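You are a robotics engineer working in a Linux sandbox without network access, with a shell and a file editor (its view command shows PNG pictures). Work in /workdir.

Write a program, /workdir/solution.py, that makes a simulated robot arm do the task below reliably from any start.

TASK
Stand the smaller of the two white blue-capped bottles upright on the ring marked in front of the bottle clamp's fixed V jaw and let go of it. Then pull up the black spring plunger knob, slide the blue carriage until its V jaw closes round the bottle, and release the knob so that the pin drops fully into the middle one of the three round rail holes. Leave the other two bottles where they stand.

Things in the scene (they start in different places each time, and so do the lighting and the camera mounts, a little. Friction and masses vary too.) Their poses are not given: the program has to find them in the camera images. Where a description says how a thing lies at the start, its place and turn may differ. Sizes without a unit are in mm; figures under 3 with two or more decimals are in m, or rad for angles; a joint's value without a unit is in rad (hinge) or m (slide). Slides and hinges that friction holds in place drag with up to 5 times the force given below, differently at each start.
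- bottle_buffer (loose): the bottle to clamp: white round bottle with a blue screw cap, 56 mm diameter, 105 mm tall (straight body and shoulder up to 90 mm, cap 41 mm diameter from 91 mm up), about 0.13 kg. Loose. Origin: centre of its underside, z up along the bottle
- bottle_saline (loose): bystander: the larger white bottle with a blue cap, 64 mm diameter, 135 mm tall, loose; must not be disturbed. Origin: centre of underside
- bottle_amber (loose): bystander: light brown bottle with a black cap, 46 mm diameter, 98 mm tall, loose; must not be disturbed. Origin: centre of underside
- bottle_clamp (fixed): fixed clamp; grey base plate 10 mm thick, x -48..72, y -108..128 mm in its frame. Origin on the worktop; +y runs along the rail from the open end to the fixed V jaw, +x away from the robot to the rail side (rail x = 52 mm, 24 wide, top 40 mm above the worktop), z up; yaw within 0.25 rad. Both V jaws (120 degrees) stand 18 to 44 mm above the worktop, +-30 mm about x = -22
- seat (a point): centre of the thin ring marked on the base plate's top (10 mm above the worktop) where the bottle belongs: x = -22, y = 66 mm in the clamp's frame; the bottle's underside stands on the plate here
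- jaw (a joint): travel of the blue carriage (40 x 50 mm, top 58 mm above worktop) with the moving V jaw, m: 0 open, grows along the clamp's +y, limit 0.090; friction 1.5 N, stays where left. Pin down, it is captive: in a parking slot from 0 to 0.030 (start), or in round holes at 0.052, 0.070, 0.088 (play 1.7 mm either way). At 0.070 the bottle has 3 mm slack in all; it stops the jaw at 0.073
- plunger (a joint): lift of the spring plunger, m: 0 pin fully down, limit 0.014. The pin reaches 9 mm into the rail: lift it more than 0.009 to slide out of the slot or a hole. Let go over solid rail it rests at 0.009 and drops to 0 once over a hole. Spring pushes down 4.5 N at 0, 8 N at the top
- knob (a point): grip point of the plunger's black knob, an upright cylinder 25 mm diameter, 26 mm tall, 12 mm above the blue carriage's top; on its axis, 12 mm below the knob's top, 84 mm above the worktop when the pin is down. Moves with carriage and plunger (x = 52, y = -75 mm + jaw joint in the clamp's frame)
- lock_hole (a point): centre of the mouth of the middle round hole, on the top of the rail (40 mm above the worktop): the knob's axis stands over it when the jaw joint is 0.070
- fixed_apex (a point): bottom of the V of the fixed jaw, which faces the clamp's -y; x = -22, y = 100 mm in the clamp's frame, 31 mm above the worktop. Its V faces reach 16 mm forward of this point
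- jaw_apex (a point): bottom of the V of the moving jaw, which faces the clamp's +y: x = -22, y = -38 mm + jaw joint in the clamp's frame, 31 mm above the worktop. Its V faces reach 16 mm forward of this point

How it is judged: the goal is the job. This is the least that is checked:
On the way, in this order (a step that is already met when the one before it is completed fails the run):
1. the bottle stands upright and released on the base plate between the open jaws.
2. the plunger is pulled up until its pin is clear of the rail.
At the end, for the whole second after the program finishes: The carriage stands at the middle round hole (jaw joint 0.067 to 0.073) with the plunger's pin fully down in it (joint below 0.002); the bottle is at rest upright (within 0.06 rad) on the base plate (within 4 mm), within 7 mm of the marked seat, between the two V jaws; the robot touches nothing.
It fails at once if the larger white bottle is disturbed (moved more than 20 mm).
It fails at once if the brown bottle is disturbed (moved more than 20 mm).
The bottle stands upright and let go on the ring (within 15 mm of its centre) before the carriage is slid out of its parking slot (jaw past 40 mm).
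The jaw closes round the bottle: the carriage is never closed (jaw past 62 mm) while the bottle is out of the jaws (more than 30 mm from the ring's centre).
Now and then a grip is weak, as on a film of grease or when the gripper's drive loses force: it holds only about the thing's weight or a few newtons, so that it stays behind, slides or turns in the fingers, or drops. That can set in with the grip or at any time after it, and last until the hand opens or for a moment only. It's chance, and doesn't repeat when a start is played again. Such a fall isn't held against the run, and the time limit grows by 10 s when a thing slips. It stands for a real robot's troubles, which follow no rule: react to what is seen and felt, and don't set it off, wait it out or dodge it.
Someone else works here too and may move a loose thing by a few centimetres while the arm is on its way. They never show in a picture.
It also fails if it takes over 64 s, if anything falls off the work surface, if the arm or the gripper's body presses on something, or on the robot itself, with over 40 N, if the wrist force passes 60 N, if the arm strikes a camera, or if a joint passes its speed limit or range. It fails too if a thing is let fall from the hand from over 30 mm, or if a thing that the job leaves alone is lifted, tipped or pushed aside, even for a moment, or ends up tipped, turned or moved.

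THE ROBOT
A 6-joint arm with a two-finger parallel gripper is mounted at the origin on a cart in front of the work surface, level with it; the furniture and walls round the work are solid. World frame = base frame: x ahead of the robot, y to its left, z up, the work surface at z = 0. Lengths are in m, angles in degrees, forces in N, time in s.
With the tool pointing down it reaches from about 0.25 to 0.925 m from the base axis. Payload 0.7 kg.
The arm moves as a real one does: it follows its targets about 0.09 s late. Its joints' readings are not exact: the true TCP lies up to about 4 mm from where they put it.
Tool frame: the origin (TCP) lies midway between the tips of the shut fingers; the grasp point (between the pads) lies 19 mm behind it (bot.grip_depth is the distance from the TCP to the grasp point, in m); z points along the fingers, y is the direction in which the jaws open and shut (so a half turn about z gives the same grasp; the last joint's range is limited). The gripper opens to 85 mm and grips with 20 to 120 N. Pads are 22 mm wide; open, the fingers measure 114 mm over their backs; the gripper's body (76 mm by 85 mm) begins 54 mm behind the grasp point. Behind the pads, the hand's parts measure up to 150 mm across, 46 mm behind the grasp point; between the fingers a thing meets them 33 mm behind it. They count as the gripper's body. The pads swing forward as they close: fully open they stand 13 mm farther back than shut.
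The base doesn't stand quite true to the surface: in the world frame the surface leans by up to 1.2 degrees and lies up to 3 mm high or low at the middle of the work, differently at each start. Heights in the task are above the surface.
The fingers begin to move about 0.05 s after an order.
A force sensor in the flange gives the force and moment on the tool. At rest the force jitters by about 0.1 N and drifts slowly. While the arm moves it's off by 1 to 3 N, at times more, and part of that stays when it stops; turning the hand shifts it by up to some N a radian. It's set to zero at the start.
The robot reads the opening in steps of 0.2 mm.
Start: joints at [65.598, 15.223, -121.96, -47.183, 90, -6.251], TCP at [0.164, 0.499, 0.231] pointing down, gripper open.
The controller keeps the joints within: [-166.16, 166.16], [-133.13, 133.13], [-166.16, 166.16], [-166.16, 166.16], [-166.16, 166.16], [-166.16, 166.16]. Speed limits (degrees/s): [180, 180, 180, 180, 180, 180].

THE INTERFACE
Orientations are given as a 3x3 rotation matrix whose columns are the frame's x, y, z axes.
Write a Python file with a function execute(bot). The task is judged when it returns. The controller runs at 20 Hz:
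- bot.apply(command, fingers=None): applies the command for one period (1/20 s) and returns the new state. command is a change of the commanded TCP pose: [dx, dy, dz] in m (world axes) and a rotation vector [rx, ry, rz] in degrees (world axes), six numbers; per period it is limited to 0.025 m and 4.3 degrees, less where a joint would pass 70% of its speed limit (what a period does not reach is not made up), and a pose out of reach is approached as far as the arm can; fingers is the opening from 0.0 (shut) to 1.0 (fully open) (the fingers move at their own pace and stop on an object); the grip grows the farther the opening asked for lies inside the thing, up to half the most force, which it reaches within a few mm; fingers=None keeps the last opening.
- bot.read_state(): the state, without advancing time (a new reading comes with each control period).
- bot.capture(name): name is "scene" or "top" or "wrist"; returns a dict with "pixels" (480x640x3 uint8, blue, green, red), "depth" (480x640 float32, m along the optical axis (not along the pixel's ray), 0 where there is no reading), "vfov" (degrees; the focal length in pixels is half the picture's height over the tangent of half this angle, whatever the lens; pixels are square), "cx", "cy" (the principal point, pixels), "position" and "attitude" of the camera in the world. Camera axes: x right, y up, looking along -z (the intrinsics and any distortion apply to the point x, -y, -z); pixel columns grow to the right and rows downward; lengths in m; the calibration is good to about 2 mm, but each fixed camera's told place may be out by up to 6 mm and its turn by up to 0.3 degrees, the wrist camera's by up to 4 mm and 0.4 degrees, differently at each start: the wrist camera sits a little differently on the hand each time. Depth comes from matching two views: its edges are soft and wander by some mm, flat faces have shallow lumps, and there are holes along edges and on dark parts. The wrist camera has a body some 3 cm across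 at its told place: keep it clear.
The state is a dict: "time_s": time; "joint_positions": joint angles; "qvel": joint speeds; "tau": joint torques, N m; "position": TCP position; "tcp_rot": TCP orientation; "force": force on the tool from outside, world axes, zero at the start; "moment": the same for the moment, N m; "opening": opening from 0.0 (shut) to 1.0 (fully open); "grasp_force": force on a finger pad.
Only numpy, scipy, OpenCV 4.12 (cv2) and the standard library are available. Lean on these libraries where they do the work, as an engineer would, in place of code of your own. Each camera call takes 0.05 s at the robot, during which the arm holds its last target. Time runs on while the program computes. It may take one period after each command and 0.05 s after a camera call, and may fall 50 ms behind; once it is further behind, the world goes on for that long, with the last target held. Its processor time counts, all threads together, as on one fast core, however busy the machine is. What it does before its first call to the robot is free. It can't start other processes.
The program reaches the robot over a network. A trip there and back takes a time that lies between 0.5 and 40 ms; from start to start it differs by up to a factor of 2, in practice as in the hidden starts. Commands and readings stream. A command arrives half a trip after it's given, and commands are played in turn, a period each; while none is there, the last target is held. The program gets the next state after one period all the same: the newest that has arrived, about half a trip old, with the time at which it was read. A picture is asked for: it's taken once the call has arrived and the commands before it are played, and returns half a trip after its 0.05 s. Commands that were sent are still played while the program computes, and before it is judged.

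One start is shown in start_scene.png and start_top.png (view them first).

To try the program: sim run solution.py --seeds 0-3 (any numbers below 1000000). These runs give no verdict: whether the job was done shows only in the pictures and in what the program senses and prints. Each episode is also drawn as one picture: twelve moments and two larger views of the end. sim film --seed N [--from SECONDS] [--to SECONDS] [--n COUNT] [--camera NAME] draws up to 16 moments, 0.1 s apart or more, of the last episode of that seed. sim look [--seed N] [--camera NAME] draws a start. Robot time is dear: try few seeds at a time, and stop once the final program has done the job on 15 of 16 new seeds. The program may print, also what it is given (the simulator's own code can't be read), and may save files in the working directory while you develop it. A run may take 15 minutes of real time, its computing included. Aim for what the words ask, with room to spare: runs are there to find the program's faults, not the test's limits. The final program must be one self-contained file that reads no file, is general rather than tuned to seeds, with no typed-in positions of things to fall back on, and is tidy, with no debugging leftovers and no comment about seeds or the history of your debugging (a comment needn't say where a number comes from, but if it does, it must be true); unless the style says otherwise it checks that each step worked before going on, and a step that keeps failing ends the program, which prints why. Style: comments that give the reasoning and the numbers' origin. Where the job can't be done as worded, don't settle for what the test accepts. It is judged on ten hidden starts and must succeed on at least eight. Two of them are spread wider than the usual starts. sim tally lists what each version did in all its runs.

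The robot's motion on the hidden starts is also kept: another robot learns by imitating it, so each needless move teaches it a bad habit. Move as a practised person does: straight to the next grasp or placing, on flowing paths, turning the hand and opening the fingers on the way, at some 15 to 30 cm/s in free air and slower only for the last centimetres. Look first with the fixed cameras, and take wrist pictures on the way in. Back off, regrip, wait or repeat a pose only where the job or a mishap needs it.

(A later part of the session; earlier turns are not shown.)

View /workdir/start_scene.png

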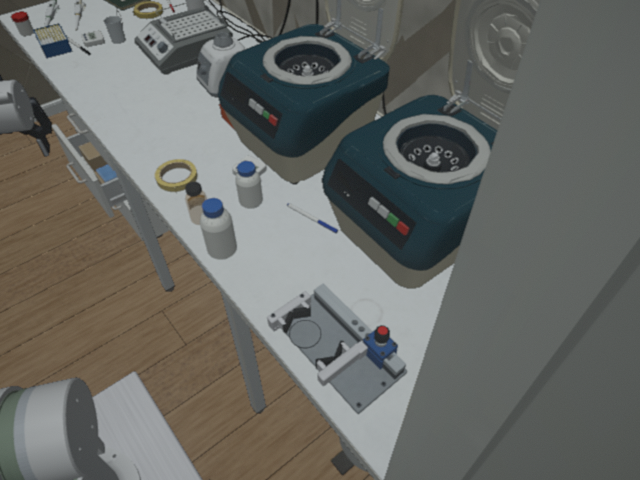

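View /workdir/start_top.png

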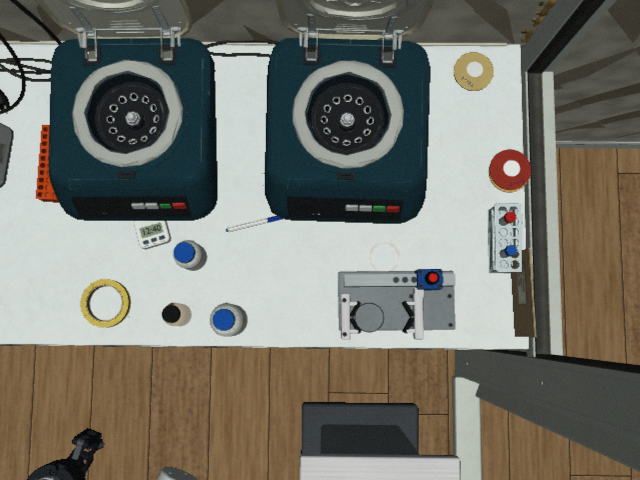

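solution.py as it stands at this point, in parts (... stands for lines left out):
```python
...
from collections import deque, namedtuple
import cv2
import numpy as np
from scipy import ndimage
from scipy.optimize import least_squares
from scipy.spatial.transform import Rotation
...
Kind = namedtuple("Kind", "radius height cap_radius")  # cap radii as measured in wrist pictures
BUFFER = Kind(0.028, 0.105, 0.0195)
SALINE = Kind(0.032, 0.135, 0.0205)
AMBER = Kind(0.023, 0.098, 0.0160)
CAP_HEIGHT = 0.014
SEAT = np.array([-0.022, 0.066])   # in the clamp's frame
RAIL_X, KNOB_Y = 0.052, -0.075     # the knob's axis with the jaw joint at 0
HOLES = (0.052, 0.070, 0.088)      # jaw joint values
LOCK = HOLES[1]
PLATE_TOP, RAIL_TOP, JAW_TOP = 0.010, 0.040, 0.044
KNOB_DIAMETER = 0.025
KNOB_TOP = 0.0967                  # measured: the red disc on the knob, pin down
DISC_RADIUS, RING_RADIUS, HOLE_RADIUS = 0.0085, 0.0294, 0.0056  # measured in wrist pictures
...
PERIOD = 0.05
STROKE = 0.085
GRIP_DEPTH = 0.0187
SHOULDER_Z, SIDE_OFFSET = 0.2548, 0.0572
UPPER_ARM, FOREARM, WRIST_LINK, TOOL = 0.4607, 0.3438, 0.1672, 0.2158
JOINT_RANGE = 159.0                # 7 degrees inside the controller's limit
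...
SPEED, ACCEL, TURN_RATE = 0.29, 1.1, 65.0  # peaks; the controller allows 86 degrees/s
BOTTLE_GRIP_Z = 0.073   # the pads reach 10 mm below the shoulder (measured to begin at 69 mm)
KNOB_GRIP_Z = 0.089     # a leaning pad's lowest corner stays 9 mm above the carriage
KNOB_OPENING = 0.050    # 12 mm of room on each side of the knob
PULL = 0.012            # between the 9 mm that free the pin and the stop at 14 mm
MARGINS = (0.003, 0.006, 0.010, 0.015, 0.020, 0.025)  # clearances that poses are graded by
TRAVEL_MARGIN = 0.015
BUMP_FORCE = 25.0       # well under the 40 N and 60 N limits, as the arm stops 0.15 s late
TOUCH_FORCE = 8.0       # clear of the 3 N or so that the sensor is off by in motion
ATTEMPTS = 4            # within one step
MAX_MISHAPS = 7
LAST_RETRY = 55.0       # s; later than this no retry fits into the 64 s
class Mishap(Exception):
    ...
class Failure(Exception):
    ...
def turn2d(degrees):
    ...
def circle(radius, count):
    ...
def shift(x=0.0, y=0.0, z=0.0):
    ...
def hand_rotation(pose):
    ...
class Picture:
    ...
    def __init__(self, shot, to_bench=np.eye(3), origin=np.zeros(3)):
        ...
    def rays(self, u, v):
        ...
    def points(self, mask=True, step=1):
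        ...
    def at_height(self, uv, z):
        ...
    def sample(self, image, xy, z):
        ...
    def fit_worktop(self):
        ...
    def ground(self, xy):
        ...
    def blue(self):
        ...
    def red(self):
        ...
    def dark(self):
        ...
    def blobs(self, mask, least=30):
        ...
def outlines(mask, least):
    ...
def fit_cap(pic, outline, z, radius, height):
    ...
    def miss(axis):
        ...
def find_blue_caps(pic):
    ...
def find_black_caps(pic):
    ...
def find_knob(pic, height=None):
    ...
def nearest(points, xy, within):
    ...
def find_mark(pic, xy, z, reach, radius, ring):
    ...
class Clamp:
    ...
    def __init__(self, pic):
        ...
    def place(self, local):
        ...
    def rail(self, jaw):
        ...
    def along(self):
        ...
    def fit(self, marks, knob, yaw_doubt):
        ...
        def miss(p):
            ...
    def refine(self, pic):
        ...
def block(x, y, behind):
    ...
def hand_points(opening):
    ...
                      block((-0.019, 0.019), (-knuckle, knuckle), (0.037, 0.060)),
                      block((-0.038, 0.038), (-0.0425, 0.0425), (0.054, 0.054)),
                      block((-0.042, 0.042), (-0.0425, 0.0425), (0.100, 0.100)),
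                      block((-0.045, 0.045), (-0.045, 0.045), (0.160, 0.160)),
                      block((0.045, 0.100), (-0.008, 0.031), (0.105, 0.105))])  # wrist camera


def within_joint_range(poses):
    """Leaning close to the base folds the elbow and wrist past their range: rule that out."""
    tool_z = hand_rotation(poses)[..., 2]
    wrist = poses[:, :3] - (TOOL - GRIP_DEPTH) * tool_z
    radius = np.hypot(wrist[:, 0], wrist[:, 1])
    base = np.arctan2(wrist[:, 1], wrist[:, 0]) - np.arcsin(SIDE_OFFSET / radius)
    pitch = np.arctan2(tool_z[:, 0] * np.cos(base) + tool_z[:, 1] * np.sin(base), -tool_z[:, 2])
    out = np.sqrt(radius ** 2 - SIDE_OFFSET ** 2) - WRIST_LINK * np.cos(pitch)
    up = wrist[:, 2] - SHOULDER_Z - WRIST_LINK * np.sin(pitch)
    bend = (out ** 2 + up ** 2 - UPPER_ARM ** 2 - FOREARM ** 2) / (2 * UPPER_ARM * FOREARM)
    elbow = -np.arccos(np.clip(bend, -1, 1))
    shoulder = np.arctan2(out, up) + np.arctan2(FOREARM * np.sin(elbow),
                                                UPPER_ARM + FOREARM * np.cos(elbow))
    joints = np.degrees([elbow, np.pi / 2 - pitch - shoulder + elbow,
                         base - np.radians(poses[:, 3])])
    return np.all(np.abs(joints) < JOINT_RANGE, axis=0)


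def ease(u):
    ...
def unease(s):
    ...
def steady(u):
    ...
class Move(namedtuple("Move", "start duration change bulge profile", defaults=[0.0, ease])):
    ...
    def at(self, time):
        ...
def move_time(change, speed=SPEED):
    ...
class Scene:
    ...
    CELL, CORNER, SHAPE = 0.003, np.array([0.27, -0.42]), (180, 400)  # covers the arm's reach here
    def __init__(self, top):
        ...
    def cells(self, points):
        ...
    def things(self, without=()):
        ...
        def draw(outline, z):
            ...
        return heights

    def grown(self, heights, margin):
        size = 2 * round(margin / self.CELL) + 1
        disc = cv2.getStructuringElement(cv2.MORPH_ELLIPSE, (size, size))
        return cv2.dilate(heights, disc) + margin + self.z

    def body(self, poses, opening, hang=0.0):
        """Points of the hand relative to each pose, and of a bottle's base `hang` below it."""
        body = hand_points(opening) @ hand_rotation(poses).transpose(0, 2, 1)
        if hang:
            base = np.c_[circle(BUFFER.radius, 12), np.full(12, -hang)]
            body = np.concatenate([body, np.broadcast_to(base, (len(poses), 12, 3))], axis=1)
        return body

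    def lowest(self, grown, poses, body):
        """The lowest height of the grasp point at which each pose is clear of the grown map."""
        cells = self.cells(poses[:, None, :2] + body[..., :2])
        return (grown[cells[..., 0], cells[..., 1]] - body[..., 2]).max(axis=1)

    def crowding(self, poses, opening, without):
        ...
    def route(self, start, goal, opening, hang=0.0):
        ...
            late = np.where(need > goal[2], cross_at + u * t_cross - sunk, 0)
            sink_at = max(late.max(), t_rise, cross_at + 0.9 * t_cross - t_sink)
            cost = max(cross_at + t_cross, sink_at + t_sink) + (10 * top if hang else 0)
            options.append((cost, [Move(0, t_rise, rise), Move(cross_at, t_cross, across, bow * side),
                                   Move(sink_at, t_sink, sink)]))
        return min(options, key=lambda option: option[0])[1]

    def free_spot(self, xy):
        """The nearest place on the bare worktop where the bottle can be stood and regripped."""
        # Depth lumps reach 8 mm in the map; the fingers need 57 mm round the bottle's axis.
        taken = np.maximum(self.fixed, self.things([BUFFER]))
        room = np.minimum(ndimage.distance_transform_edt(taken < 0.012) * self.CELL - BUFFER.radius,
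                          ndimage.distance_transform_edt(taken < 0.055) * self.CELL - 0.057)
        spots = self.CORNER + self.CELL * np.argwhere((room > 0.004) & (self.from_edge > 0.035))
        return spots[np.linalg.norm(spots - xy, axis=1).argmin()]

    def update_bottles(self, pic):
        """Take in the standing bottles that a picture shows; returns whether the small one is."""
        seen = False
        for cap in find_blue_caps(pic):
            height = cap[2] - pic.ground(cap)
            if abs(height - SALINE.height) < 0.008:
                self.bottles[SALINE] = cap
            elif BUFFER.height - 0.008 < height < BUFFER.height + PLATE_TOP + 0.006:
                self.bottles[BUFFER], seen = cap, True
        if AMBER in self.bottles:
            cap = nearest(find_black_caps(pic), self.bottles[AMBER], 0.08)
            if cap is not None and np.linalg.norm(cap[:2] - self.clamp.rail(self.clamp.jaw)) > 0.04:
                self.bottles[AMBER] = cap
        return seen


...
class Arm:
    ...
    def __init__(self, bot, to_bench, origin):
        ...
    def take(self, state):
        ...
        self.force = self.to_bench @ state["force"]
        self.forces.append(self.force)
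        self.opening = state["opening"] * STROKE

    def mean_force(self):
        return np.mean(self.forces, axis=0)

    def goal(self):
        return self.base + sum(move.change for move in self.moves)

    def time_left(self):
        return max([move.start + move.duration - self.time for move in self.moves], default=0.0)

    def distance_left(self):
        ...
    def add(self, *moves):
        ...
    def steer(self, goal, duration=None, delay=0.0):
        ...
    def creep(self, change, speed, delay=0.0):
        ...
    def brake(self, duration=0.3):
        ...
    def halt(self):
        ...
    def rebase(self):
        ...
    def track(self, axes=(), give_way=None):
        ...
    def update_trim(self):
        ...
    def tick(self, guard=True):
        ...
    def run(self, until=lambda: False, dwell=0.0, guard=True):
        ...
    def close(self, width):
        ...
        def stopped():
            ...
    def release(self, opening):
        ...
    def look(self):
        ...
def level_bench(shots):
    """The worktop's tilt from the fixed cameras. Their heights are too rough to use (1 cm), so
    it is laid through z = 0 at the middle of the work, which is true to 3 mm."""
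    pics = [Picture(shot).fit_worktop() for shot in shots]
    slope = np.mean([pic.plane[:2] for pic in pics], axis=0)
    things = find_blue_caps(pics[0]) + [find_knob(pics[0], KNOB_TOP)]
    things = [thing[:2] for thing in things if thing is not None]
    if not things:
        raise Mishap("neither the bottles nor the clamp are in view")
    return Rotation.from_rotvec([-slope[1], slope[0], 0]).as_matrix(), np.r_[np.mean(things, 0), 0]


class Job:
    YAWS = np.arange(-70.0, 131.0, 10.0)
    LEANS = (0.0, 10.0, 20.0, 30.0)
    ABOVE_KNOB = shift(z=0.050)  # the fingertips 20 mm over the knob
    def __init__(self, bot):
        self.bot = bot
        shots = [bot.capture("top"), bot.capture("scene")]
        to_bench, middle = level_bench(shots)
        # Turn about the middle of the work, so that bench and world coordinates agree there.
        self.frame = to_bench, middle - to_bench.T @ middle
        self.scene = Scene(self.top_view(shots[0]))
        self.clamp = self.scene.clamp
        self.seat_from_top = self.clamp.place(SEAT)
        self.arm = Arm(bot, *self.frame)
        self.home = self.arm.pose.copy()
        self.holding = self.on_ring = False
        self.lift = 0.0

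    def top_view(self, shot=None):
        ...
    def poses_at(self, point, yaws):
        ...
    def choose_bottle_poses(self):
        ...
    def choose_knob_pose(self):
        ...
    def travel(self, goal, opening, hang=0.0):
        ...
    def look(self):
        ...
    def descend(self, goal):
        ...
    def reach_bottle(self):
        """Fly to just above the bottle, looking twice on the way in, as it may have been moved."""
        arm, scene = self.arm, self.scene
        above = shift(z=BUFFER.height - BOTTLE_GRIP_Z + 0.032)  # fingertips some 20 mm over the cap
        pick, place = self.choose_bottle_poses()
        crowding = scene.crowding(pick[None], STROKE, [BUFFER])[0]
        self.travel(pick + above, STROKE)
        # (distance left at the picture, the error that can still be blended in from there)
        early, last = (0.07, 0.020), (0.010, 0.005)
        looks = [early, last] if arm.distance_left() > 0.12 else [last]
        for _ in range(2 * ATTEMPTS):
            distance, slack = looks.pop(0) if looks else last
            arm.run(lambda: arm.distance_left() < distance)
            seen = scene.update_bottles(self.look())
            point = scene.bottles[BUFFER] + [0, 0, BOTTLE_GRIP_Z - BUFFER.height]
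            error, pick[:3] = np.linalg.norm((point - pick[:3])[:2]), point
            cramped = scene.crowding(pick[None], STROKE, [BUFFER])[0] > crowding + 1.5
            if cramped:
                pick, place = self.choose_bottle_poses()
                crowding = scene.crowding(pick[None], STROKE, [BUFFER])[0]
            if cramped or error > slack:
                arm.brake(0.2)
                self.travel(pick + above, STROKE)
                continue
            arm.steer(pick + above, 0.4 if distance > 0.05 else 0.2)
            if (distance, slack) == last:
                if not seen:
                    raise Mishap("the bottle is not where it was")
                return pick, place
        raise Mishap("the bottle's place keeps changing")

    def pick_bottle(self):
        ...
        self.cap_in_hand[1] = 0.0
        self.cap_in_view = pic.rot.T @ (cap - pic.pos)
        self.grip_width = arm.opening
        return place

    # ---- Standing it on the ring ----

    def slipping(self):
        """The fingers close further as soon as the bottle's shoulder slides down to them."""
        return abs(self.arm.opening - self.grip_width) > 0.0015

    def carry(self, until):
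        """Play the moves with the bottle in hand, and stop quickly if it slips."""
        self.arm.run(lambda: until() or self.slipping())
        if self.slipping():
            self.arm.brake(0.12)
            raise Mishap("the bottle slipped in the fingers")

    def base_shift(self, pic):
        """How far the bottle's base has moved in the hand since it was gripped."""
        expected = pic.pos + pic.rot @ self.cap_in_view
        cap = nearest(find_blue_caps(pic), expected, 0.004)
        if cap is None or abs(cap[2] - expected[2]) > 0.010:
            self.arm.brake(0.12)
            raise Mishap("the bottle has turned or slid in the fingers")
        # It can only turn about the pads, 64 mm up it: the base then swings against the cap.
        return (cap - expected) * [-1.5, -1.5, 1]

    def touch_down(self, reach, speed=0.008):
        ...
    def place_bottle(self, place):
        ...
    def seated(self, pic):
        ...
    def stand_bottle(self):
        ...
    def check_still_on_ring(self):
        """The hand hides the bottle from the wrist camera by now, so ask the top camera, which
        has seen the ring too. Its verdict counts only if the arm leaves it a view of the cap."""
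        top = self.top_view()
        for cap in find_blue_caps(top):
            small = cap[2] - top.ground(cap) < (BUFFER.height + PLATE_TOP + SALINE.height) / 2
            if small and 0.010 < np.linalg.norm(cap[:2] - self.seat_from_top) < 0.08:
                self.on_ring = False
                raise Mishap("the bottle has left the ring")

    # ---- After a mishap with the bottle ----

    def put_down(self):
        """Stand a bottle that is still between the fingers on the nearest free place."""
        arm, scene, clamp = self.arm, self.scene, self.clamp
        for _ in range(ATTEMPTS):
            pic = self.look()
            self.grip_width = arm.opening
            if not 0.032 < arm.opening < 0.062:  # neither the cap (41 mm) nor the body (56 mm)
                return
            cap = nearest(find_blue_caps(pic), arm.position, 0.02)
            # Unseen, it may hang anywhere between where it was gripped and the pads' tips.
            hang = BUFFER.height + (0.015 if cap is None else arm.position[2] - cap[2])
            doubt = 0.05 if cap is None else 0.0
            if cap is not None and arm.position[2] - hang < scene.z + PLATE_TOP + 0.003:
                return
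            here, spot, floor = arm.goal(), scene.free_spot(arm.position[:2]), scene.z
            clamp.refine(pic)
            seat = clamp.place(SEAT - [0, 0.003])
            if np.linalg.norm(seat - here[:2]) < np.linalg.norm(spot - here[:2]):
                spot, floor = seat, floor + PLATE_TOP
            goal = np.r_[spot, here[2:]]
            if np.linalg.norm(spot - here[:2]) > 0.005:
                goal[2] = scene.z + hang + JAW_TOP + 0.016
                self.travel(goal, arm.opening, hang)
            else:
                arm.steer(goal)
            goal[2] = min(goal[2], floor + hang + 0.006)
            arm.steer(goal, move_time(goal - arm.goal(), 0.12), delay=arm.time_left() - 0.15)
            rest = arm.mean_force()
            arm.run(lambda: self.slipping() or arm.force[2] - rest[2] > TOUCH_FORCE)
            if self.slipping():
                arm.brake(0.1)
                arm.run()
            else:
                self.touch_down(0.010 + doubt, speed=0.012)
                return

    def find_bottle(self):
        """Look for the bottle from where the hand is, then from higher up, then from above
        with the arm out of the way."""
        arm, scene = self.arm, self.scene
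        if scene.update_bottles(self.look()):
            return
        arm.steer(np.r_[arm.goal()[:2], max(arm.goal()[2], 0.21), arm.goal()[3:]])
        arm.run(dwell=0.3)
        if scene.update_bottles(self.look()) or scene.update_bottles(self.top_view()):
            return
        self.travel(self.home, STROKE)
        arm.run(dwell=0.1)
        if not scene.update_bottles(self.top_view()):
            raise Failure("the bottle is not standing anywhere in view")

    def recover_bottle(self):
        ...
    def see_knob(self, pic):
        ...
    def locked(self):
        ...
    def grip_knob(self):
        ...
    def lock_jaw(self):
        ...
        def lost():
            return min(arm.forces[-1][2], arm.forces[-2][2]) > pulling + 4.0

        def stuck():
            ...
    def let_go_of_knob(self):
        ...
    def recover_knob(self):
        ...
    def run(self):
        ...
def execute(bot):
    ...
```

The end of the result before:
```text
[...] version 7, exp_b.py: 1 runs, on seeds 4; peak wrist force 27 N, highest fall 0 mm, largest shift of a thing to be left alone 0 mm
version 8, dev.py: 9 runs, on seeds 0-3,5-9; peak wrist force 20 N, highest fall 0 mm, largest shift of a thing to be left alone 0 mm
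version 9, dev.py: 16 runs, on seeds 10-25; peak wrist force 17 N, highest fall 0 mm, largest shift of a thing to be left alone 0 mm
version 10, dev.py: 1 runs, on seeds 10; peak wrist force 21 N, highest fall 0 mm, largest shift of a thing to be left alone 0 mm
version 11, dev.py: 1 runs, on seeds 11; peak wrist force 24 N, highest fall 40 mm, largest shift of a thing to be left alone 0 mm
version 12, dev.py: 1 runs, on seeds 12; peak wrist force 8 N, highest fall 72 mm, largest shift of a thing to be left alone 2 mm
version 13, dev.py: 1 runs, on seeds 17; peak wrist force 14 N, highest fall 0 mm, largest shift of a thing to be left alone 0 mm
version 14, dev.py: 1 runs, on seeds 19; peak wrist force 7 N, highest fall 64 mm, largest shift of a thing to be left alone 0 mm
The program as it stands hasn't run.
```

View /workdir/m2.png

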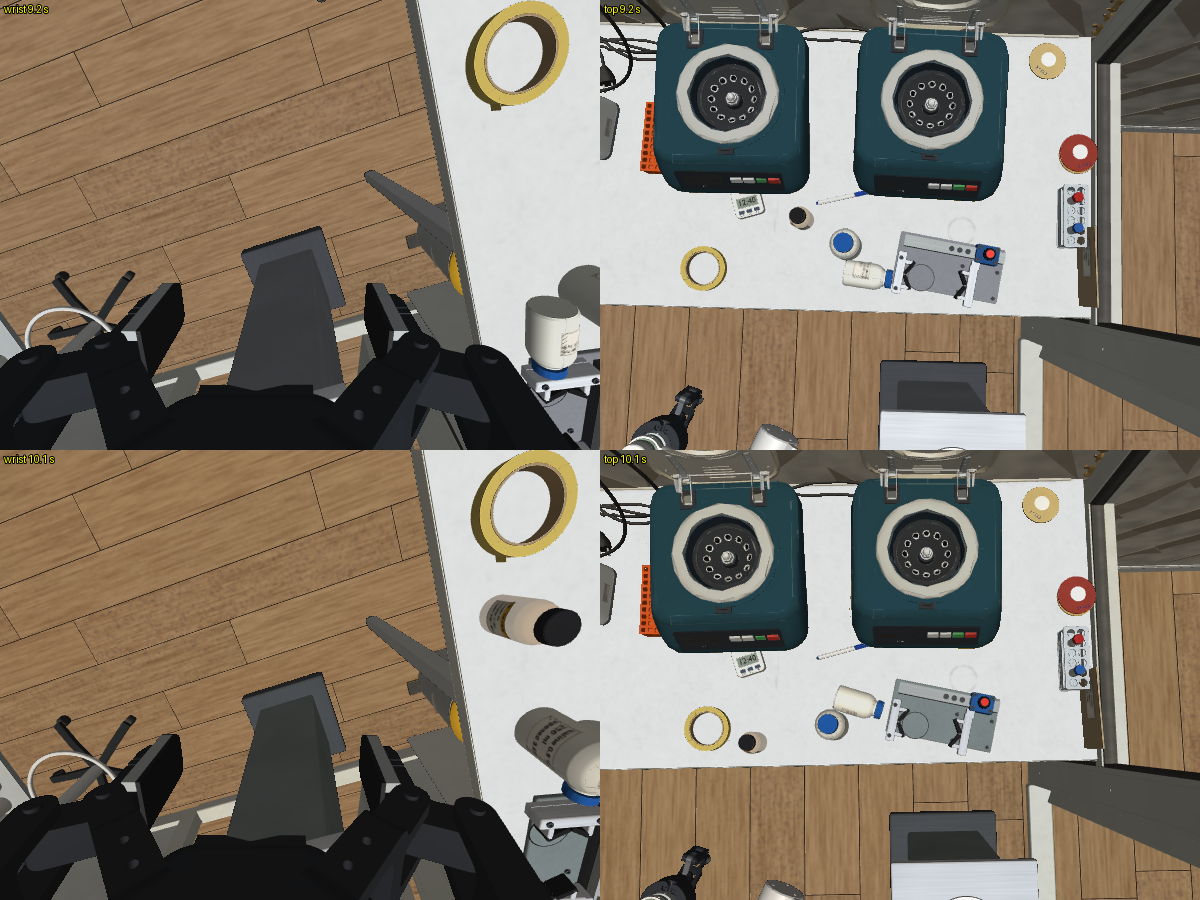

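```bash
cd /workdir; cat > scan.py <<'E'
import pickle,glob,numpy as np
for f in sorted(glob.glob('data/r*.pkl')):
    L=pickle.load(open(f,'rb'));ev=L['ev'];o=[]
    for i,(t,a) in enumerate(ev):
        if a[0]=='close':
            t1=min([u for u,b in ev[i:] if b[0] in('release','halt','brake')],default=99)
            g=[s['grasp_force'] for c,fi,s in L['s'] if t<=s['time_s']<t1-.2];op=[s['opening']*85 for c,fi,s in L['s'] if t<=s['time_s']<t1-.2]
            if g:o.append('gf%.0f op%.1f-%.1f'%(min(g),min(op),max(op)))
    print(f[6:13],o,[a[1] for t,a in ev if a[0]=='base_shift'],[a[1][-19:] for t,a in ev if a[0]=='halt'][:1])
E
python3 scan.py
```

```text
3869596 ['gf61 op51.4-51.7', 'gf61 op22.8-22.8'] ['[ 0.0004 -0.0002 -0.0001]'] ['.3, 10.1]), 0.0514)']
4024281 ['gf62 op52.1-52.1'] [] []
4028295 ['gf62 op52.4-52.4', 'gf61 op22.8-22.8'] ['[ 0.0004  0.0003 -0.0001]'] ['.2,  4.8]), 0.0524)']
4048734 ['gf62 op52.9-52.9'] [] []
4060205 ['gf62 op52.4-52.4', 'gf63 op52.6-52.6', 'gf3 op22.1-28.0', 'gf61 op23.0-23.0'] ['[ 0.0002 -0.0001 -0.    ]'] ['.9, 11.3]), 0.0526)']
4128656 ['gf61 op51.9-51.9', 'gf60 op22.8-22.8'] ['[-0.      0.0002 -0.0001]'] ['.8,  8. ]), 0.0519)']
4139777 ['gf35 op52.1-52.6', 'gf61 op22.8-22.8'] ['[-0.0019 -0.0009 -0.0014]'] ['.8,  4.9]), 0.0521)']
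4146473 ['gf63 op51.9-51.9', 'gf60 op22.8-22.8'] ['[-0.0002  0.0001  0.    ]'] ['. ,  6.1]), 0.0519)']
4150225 ['gf30 op52.6-53.6', 'gf62 op23.0-23.0'] ['[0.0002 0.0002 0.0004]'] ['.3,  3.9]), 0.0536)']
4163673 ['gf63 op52.4-52.4', 'gf61 op22.8-22.8'] ['[-0.0002  0.      0.    ]'] ['.7,  6.7]), 0.0524)']
4205291 ['gf62 op52.9-52.9', 'gf61 op22.8-22.8'] ['[-0.0001  0.     -0.    ]'] ['.9,  3.9]), 0.0529)']
4217123 ['gf61 op52.1-52.1', 'gf61 op23.0-23.0'] ['[-0.0001 -0.0002 -0.0001]'] ['.6,  1.9]), 0.0521)']
4245003 ['gf62 op51.9-51.9', 'gf60 op22.8-22.8'] ['[ 0.0006 -0.     -0.    ]'] ['.4,  8.3]), 0.0519)']
4270240 ['gf62 op52.4-52.4', 'gf59 op22.8-22.8'] ['[ 0.     -0.0001  0.    ]'] ['.7,  8.1]), 0.0524)']
4291434 ['gf62 op52.1-52.1', 'gf60 op22.8-22.8'] ['[ 0.0007  0.0004 -0.0001]'] ['. ,  7.8]), 0.0521)']
4302771 ['gf63 op51.9-51.9', 'gf61 op22.8-22.8'] ['[-0.  0.  0.]'] ['.1,  3.2]), 0.0519)']
4303875 ['gf61 op51.7-51.7', 'gf60 op22.5-22.5'] ['[ 0.0003  0.0001 -0.0001]'] ['. ,  7.4]), 0.0517)']
4399282 ['gf61 op52.6-52.6', 'gf60 op22.8-22.8'] ['[ 0.0002  0.0002 -0.0001]'] ['.8,  8.4]), 0.0526)']
4424871 ['gf52 op51.9-52.4', 'gf60 op22.8-22.8'] ['[ 0.0004 -0.0001  0.    ]'] ['.3,  3.6]), 0.0524)']
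4436445 ['gf63 op52.1-52.4', 'gf61 op22.8-22.8'] ['[-0.0001  0.      0.    ]'] ['. ,  9.8]), 0.0524)']
4476811 ['gf62 op52.1-52.1', 'gf41 op51.9-52.6', 'gf0 op23.0-28.0', 'gf61 op23.0-23.0'] ['[-0.0001  0.0001  0.0006]'] ['1.6, 6. ]), 0.0526)']
4534934 ['gf63 op52.6-52.6', 'gf61 op22.8-22.8'] ['[ 0.      0.0001 -0.    ]'] ['.4,  5.8]), 0.0526)']
4567137 ['gf61 op52.1-52.1', 'gf61 op22.8-22.8'] ['[ 0.0001  0.0002 -0.0001]'] ['1.9, 9.5]), 0.0521)']
4573330 ['gf63 op52.6-52.6', 'gf34 op23.7-23.7'] [] ['.6, 17.2]), 0.0526)']
4621364 ['gf62 op52.4-52.4', 'gf60 op22.8-22.8'] ['[0.0003 0.0002 0.    ]'] ['.5,  8.8]), 0.0524)']
4646893 ['gf63 op52.6-52.6', 'gf61 op22.8-22.8'] ['[ 0.0002 -0.      0.    ]'] ['.6,  6.1]), 0.0526)']
```

```bash
cd /workdir; cat > gf.py <<'E'
import pickle,sys,numpy as np
for k in sys.argv[1:]:
    L=pickle.load(open(f'data/r{k}.pkl','rb'));print(k,[(round(t,2),a[0]) for t,a in L['ev'] if a[0] in('close','halt','release','base_shift','pick_bottle')][:6]);p=None
    for c,f,s in L['s']:
        v=(round(s['grasp_force']/3),round(s['opening']*85,1))
        if v!=p and f<.4 and 45<v[1]<57: print('  %.2f'%s['time_s'],'%.0f'%s['grasp_force'],v[1],(s['position']*1e3).round(),s['force'].round(1))
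        p=v
E
python3 gf.py 4139777 4150225 4424871
```

```text
4139777 [(3.44, 'close'), (3.52, 'pick_bottle'), (5.29, 'base_shift'), (6.49, 'halt'), (6.64, 'release'), (9.02, 'close')]
  3.29 1 55.2 [500. 371.  57.] [-3.1  0.9  3. ]
  3.34 62 52.1 [500. 371.  58.] [-1.   0.7  4. ]
  3.67 50 52.6 [500. 371.  57.] [0.2 0.9 4.3]
  3.72 43 52.6 [498. 370.  58.] [-0.6  0.8 -1.9]
  3.77 36 52.6 [498. 369.  61.] [-0.4  1.4 -2.6]
  3.97 40 52.4 [492. 354.  92.] [-0.1 -0.4 -2.3]
  4.02 44 52.4 [490. 347. 100.] [-1.7 -0.9  0.4]
  5.89 45 52.1 [484.  15.  95.] [-3.3 -6.2  0.1]
4150225 [(3.92, 'close'), (4.01, 'pick_bottle'), (6.01, 'base_shift'), (7.26, 'halt'), (7.41, 'release'), (9.9, 'close')]
  3.82 64 52.6 [501. 383.  55.] [ 4.4 -3.2  8.4]
  4.06 38 53.3 [501. 383.  55.] [ 4.1 -3.  -0. ]
  4.11 32 53.6 [500. 382.  54.] [ 4.3 -3.2  2.7]
  4.16 30 53.6 [500. 382.  54.] [ 4.6 -2.9  0.1]
  9.60 0 49.6 [ 498. -141.   62.] [ 3.9 -2.1  0.8]
4424871 [(3.27, 'close'), (3.34, 'pick_bottle'), (5.27, 'base_shift'), (6.57, 'halt'), (6.72, 'release'), (9.12, 'close')]
  3.12 0 55.2 [499. 342.  61.] [-1.6  1.3  0.8]
  3.17 62 51.9 [499. 342.  62.] [-3.2 -0.7  6.4]
  3.49 61 51.9 [499. 342.  62.] [-0.7  0.9 -0. ]
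  3.64 60 52.1 [497. 339.  73.] [-3.3  1.2 -2.9]
  3.69 53 52.4 [498. 336.  81.] [-3.1  1.5 -2.3]
  3.74 52 52.4 [500. 332.  90.] [-1.4  0.5 -3.5]
  6.57 53 52.4 [423.  19.  72.] [ 2.6 -3.3  3.6]
  8.82 0 47.7 [492. -98.  76.] [ 1.9 -4.6  1. ]
```

```bash
cd /workdir; python3 - <<'E'
s=open('solution.py').read()
def rep(a,b):
    global s
    assert s.count(a)==1,a
    s=s.replace(a,b)
def cut(a,b,new):
    global s
    i=s.index(a);j=s.index(b,i);s=s[:i]+new+s[j:]
cut("def within_joint_range","def ease(",'''def posture(poses):
    """For each pose: the base's angle, the wrist's pitch, and where joints 5 and 4 lie."""
    tool_z = hand_rotation(poses)[..., 2]
    fifth = poses[:, :3] - (TOOL - GRIP_DEPTH) * tool_z
    radius = np.hypot(fifth[:, 0], fifth[:, 1])
    base = np.arctan2(fifth[:, 1], fifth[:, 0]) - np.arcsin(SIDE_OFFSET / radius)
    pitch = np.arctan2(tool_z[:, 0] * np.cos(base) + tool_z[:, 1] * np.sin(base), -tool_z[:, 2])
    link = np.c_[np.cos(pitch) * np.cos(base), np.cos(pitch) * np.sin(base), np.sin(pitch)]
    return base, pitch, fifth, fifth - WRIST_LINK * link


def wrist_points(poses):
    """The underside of the wrist link and of joint 4's motor, which dip as the hand leans.

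    In the top camera's pictures both are under 90 mm thick, and the motor sticks out 120 mm
    to the right.
    """
    base, _, fifth, fourth = posture(poses)
    motor = fourth + 0.10 * np.c_[np.sin(base), -np.cos(base), 0 * base]
    axis = np.concatenate([np.linspace(fifth, fourth, 6, axis=1),
                           np.linspace(fourth, motor, 4, axis=1)], axis=1)
    under = np.vstack([np.c_[circle(0.035, 6), np.full(6, -0.035)], [0, 0, -0.045]])
    return (axis[:, :, None] + under).reshape(len(poses), -1, 3) - poses[:, None, :3]


def within_joint_range(poses):
    """Leaning close to the base folds the elbow and wrist past their range: rule that out."""
    base, pitch, _, fourth = posture(poses)
    out = fourth[:, 0] * np.cos(base) + fourth[:, 1] * np.sin(base)
    up = fourth[:, 2] - SHOULDER_Z
    bend = (out ** 2 + up ** 2 - UPPER_ARM ** 2 - FOREARM ** 2) / (2 * UPPER_ARM * FOREARM)
    elbow = -np.arccos(np.clip(bend, -1, 1))
    shoulder = np.arctan2(out, up) + np.arctan2(FOREARM * np.sin(elbow),
                                                UPPER_ARM + FOREARM * np.cos(elbow))
    joints = np.degrees([elbow, np.pi / 2 - pitch - shoulder + elbow,
                         base - np.radians(poses[:, 3])])  # joints 3, 4 and 6
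    return np.all(np.abs(joints) < JOINT_RANGE, axis=0)


''')
cut("    def body(self","    def lowest",'''    def body(self, poses, opening, hang=0.0):
        """Points of hand and wrist relative to each pose, and a bottle's base `hang` below it."""
        parts = [hand_points(opening) @ hand_rotation(poses).transpose(0, 2, 1), wrist_points(poses)]
        if hang:
            base = np.c_[circle(BUFFER.radius, 12), np.full(12, -hang)]
            parts.append(np.broadcast_to(base, (len(poses), 12, 3)))
        return np.concatenate(parts, axis=1)

''')
cut("    def free_spot","    def update_bottles",'''    def free_spot(self, pose):
        """The nearest place on the bare worktop where the hand, turned as it is, can stand the
        bottle and open; None if there is none within 15 cm."""
        bare = np.maximum(self.fixed, self.things([BUFFER])) < 0.012  # above the depth's lumps
        roomy = ndimage.distance_transform_edt(bare) * self.CELL > BUFFER.radius + 0.003
        axis = np.arange(-15, 16) * 0.010
        steps = np.dstack(np.meshgrid(axis, axis)).reshape(-1, 2)
        spots = pose[:2] + steps[np.linalg.norm(steps, axis=1).argsort()]
        cells = tuple(self.cells(spots).T)
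        spots = spots[roomy[cells] & (self.from_edge[cells] > BUFFER.radius)][:120]
        poses = np.array([[*spot, self.z + BOTTLE_GRIP_Z, *pose[3:]] for spot in spots])
        if not len(poses):
            return None
        cost = self.crowding(poses, STROKE, [BUFFER]) + 100 * np.linalg.norm(spots - pose[:2], axis=1)
        return spots[cost.argmin()] if np.isfinite(cost.min()) else None

''')
rep("LEANS = (0.0, 10.0, 20.0, 30.0)","LEANS = (0.0, 10.0, 20.0, 30.0, 40.0)")
rep('''        pick, place = self.choose_bottle_poses()
        crowding = scene.crowding(pick[None], STROKE, [BUFFER])[0]
        self.travel''','''        pick, place = self.choose_bottle_poses()
        if np.all(np.abs(arm.pose - pick) < [0.005, 0.005, above[2], 6, 6]):
            return pick, place  # after a slip: it still stands between the open fingers
        crowding = scene.crowding(pick[None], STROKE, [BUFFER])[0]
        self.travel''')
cut("    def slipping(self)","    def base_shift",'''    def sliding(self):
        """The fingers close further as soon as the bottle's shoulder slides down to them."""
        return abs(self.arm.opening - self.grip_width) > 0.002

    def carry(self, until):
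        """Play the moves with the bottle in hand, and stop quickly if the grip fails."""
        def failing():
            return self.sliding() or self.arm.grip_is_weak()

        self.arm.run(lambda: until() or failing())
        if failing():
            self.arm.brake(0.12)
            raise Mishap("the grip on the bottle is failing")

''')
rep('''    def goal(self):''','''    def grip_is_weak(self):
        return self.state["grasp_force"] < 15.0  # a sound grip reads 30 to 65 N (measured)

    def goal(self):''')
cut("    def put_down(self)","    def find_bottle",'''    def put_down(self):
        """Stand a bottle that is still between the fingers on the nearest free place."""
        arm, scene, clamp = self.arm, self.scene, self.clamp
        for _ in range(ATTEMPTS):
            pic = self.look()
            self.grip_width = arm.opening
            if not 0.032 < arm.opening < 0.062:  # neither the cap (41 mm) nor the body (56 mm)
                return
            # From the grasp point down to the bottle's base. If the cap is not seen, that is
            # taken at its longest, and the creep goes on for up to 50 mm more.
            cap = nearest(find_blue_caps(pic), arm.position, 0.02)
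            hang = BUFFER.height + (0.015 if cap is None else arm.position[2] - cap[2])
            if cap is not None and arm.position[2] - hang < scene.z + 0.003:
                return  # it stands already
            here = arm.goal()
            places = [np.r_[clamp.place(SEAT - [0, 0.003]), PLATE_TOP]] if clamp.refine(pic) else []
            spot = scene.free_spot(here)
            places += [] if spot is None else [np.r_[spot, 0.0]]
            floor = nearest(places, here, np.inf)
            if floor is None:
                raise Failure("there is no free place to put the bottle down")
            goal = np.r_[floor + [0, 0, scene.z + hang + 0.004], here[3:]]
            if np.linalg.norm(floor[:2] - here[:2]) > 0.004:
                self.travel(goal + shift(z=0.012), arm.opening, hang)
            else:
                goal[2] = min(goal[2], here[2])
            arm.steer(goal, move_time(goal - arm.goal(), 0.12), delay=max(arm.time_left() - 0.1, 0))
            rest = arm.mean_force()
            if not arm.run(lambda: self.sliding() or arm.force[2] - rest[2] > TOUCH_FORCE):
                self.touch_down(0.060 if cap is None else 0.010, speed=0.012)
                return
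            if not self.sliding():
                arm.halt()
                return
            arm.brake(0.1)
            arm.run()
        raise Mishap("the bottle keeps sliding")

''')
rep("return min(arm.forces[-1][2], arm.forces[-2][2]) > pulling + 4.0","return arm.grip_is_weak() or min(arm.forces[-1][2], arm.forces[-2][2]) > pulling + 4.0")
rep("small and 0.010 <","small and 0.013 <")
rep("""        self.holding = self.on_ring = False
        self.lift = 0.0
""","""        self.holding = self.on_ring = False
        self.cap_in_hand = self.cap_in_view = self.grip_width = None  # noted at each grip
        self.knob_pose, self.lift = None, 0.0
""")
open('solution.py','w').write(s)
E
cat > t2.py <<'E'
exec(open('t.py').read().split("for fn in")[0])
import solution as S
sc=[];fm=S.find_mark
def f(*a,**k):
    r=fm(*a,**k);sc.append(round(r[1],2));return r
S.find_mark=f
for fn in sorted(glob.glob('data/r*.pkl')):
    L=pickle.load(open(fn,'rb'));d={'top':L['pics'][0][2],'scene':L['pics'][1][2],'state':L['s'][0][2]}
    sc.clear();j=Job(B(d));t=time.process_time();p,q=j.choose_bottle_poses();t=time.process_time()-t
    o=f"{fn[6:13]} n{len(j.scene.bottles)} top{sc} {p[3:]} {q[3:]} cr{j.scene.crowding(p[None],STROKE,[BUFFER])[0]:.1f} {t:.3f}"
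    for te,a in L['ev']:
        if a[0]=='refine':
            c=[c for n,tt,c in L['pics'] if n=='wrist' and tt<=te+1e-6][-1];sc.clear();pic=Picture(c,*j.frame).fit_worktop();j.clamp.refine(pic);o+=f" | {sc} k{int(find_knob(pic) is not None)}"
    print(o)
# feasibility over bottle places
for x in np.arange(.66,.39,-.02):
    r=''
    for y in np.arange(.50,.15,-.02):
        j.scene.bottles={BUFFER:np.array([x,y,.105])}
        try: p,q=j.choose_bottle_poses();r+=' %2d/%.0f'%(p[4],j.scene.crowding(p[None],STROKE,[BUFFER])[0])
        except Mishap: r+='   - '
    print('%.2f'%x,r)
E
OMP_NUM_THREADS=1 python3 t2.py
```

```text
3869596 n3 top[0.4] [0. 0.] [-30.   0.] cr0.0 0.043 | [0.61, 0.65, 0.98, 0.98] k1 | [0.28, 0.42, 0.98, 0.98] k1
4024281 n3 top[0.32] [-20.  10.] [-20.  10.] cr0.0 0.028
4028295 n3 top[0.48] [-30.   0.] [0. 0.] cr0.0 0.040 | [0.51, 0.98, 0.97, 0.97] k1 | [0.2, 0.94, 0.98, 0.98] k1
4048734 n3 top[0.39] [-20.   0.] [-20.   0.] cr0.0 0.039
4060205 n3 top[0.48] [-30.   0.] [-30.   0.] cr0.0 0.040 | [0.54, 0.95, 0.95, 0.96] k0 | [0.49, 0.95, 0.95, 0.96] k0 | [0.16, 0.96, 0.96, 0.96] k1 | [0.32, 0.42, 0.53, 0.46] k1
4128656 n3 top[0.31] [-10.  30.] [10. 30.] cr0.0 0.041 | [0.54, 0.98, 0.97, 0.97] k1 | [0.24, 0.97, 0.72, 0.49] k1
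4139777 n3 top[0.45] [40. 10.] [ 0. 10.] cr0.0 0.042 | [0.55, 0.9, 0.91, 0.93] k1 | [0.14, 0.97, 0.97, 0.97] k1
4146473 n3 top[0.28] [-30.  20.] [-30.  20.] cr0.0 0.040 | [0.13, 0.98, 0.98, 0.97] k1 | [0.17, 0.95, 0.97, 0.96] k1
4150225 n3 top[0.34] [-40.   0.] [-20.   0.] cr0.0 0.041 | [0.63, 0.99, 0.99, 0.99] k1 | [0.28, 0.99, 0.99, 0.99] k1
4163673 n3 top[0.35] [130.  10.] [ 0. 10.] cr0.2 0.041 | [0.17, 0.99, 0.99, 0.99] k1 | [0.19, 0.98, 0.99, 0.99] k1
4205291 n3 top[0.44] [-50.  20.] [-20.  20.] cr0.0 0.041 | [0.47, 0.98, 0.98, 0.98] k1 | [0.14, 0.97, 0.97, 0.83] k1
4217123 n3 top[0.42] [120.  10.] [10. 10.] cr0.0 0.042 | [0.27, 1.0, 0.99, 0.99] k1 | [0.15, 1.0, 1.0, 1.0] k1
4245003 n3 top[0.39] [80. 10.] [20. 10.] cr1.0 0.041 | [0.42, 0.62, 0.98, 0.98] k1 | [0.24, 0.74, 0.98, 0.98] k1
4270240 n3 top[0.3] [-40.   0.] [-30.   0.] cr0.0 0.040 | [0.58, 0.99, 0.99, 1.0] k1 | [0.17, 0.99, 0.99, 0.58] k1
4291434 n3 top[0.44] [50. 10.] [10. 10.] cr2.2 0.029 | [0.55, 0.98, 0.97, 0.98] k1 | [0.19, 0.98, 0.97, 0.57] k1
4302771 n3 top[0.42] [-10.  30.] [ 0. 30.] cr1.0 0.029 | [0.17, 0.99, 0.99, 0.99] k1 | [0.19, 0.93, 0.99, 0.87] k1
4303875 n3 top[0.47] [-40.  10.] [-20.  10.] cr0.0 0.028 | [0.55, 0.98, 0.98, 0.98] k1 | [0.23, 0.98, 0.98, 0.62] k1
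4399282 n3 top[0.44] [90.  0.] [0. 0.] cr0.0 0.032 | [0.44, 0.9, 0.98, 0.98] k1 | [0.25, 0.86, 0.97, 0.97] k1
4424871 n3 top[0.39] [90.  0.] [10.  0.] cr0.2 0.030 | [0.37, 0.6, 0.99, 0.99] k1 | [0.33, 0.38, 0.99, 0.99] k1
4436445 n3 top[0.49] [-20.  10.] [-20.  10.] cr0.0 0.030 | [0.53, 0.98, 0.99, 0.99] k1 | [0.2, 0.99, 0.98, 0.98] k1
4476811 n3 top[0.41] [60.  0.] [0. 0.] cr0.0 0.028 | [0.52, 0.97, 0.97, 0.97] k1 | [0.2, 0.97, 0.98, 0.98] k1 | [0.14, 0.51, 0.37, 0.95] k1
4534934 n3 top[0.45] [-30.  20.] [-10.  20.] cr0.0 0.032 | [0.13, 0.99, 0.99, 0.99] k1 | [0.24, 0.99, 0.99, 0.54] k1
4567137 n3 top[0.4] [-60.   0.] [-40.   0.] cr0.2 0.029 | [0.68, 0.99, 0.99, 0.99] k0 | [0.24, 0.99, 0.99, 0.99] k1
4573330 n3 top[0.43] [0. 0.] [-30.   0.] cr0.0 0.030 | [0.66, 1.0, 0.99, 0.99] k1 | [0.24, 0.99, 0.99, 0.99] k1
4621364 n3 top[0.41] [50.  0.] [30.  0.] cr0.0 0.041 | [0.52, 0.97, 0.97, 0.97] k1 | [0.26, 0.97, 0.97, 0.47] k1
4646893 n3 top[0.43] [-20.  20.] [-20.  20.] cr0.0 0.041 | [0.36, 0.98, 0.98, 0.98] k1 | [0.17, 0.97, 0.99, 0.99] k1
0.66    -    -    -    -    -    -    -    -    -    -    -    -    -    -    -    -    -    - 
0.64    -    -    -    -    -    -    -    -    -    -    -    -    -    -    -    -    -    - 
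0.62    -    -    -    -    -    -    -    -    -  40/3   -    -   0/5 30/5 30/5   -    -    - 
0.60    -    -    -    -    -    -    -  30/5 30/3 40/1 30/2 20/2 30/2 30/1 40/1 40/3   -    - 
0.58  30/2 30/2 30/2 30/2 30/2 30/2 40/1 40/1 40/0 30/0 30/0 20/0 30/0 30/0 30/0 30/1 40/1 30/2
0.56  30/0 30/0 30/0 30/0 30/0 30/0 30/0 30/0 30/0 20/0 10/0 10/0 20/0 30/0 30/0 30/0 30/0 30/0
0.54  30/0 30/0 30/0 30/0 30/0 30/0 30/0 20/0 20/0  0/0  0/0  0/0 10/0 10/0 20/0 30/0 30/0 30/0
0.52  20/0 20/0 20/0 20/0 20/0 10/0 20/0  0/0  0/0  0/0  0/0  0/0  0/0  0/0  0/0  0/0 10/0 10/0
0.50   0/0  0/0  0/0 10/0 10/0 10/0 10/0  0/0  0/0  0/0  0/0  0/0  0/0  0/0  0/0  0/0  0/0  0/0
0.48   0/0  0/0  0/0  0/0  0/0  0/0  0/0  0/0  0/0  0/0  0/0  0/0  0/0  0/0  0/0  0/0  0/0  0/0
0.46   0/0  0/0  0/0  0/0  0/0  0/0  0/0  0/0  0/0  0/0  0/0  0/0  0/0  0/0  0/0  0/0  0/0  0/0
0.44   0/0  0/0  0/0  0/0  0/0  0/0  0/0  0/0  0/0  0/0  0/0  0/0  0/0  0/0  0/0  0/0  0/0  0/0
0.42   0/0  0/0  0/0  0/0  0/0  0/0  0/0  0/0  0/0  0/0  0/0  0/0  0/0  0/0  0/0  0/0  0/0  0/0
0.40   0/0  0/0  0/0  0/0  0/0  0/0  0/0  0/0  0/0  0/0  0/0  0/0  0/0  0/0  0/0  0/0  0/0  0/0
```

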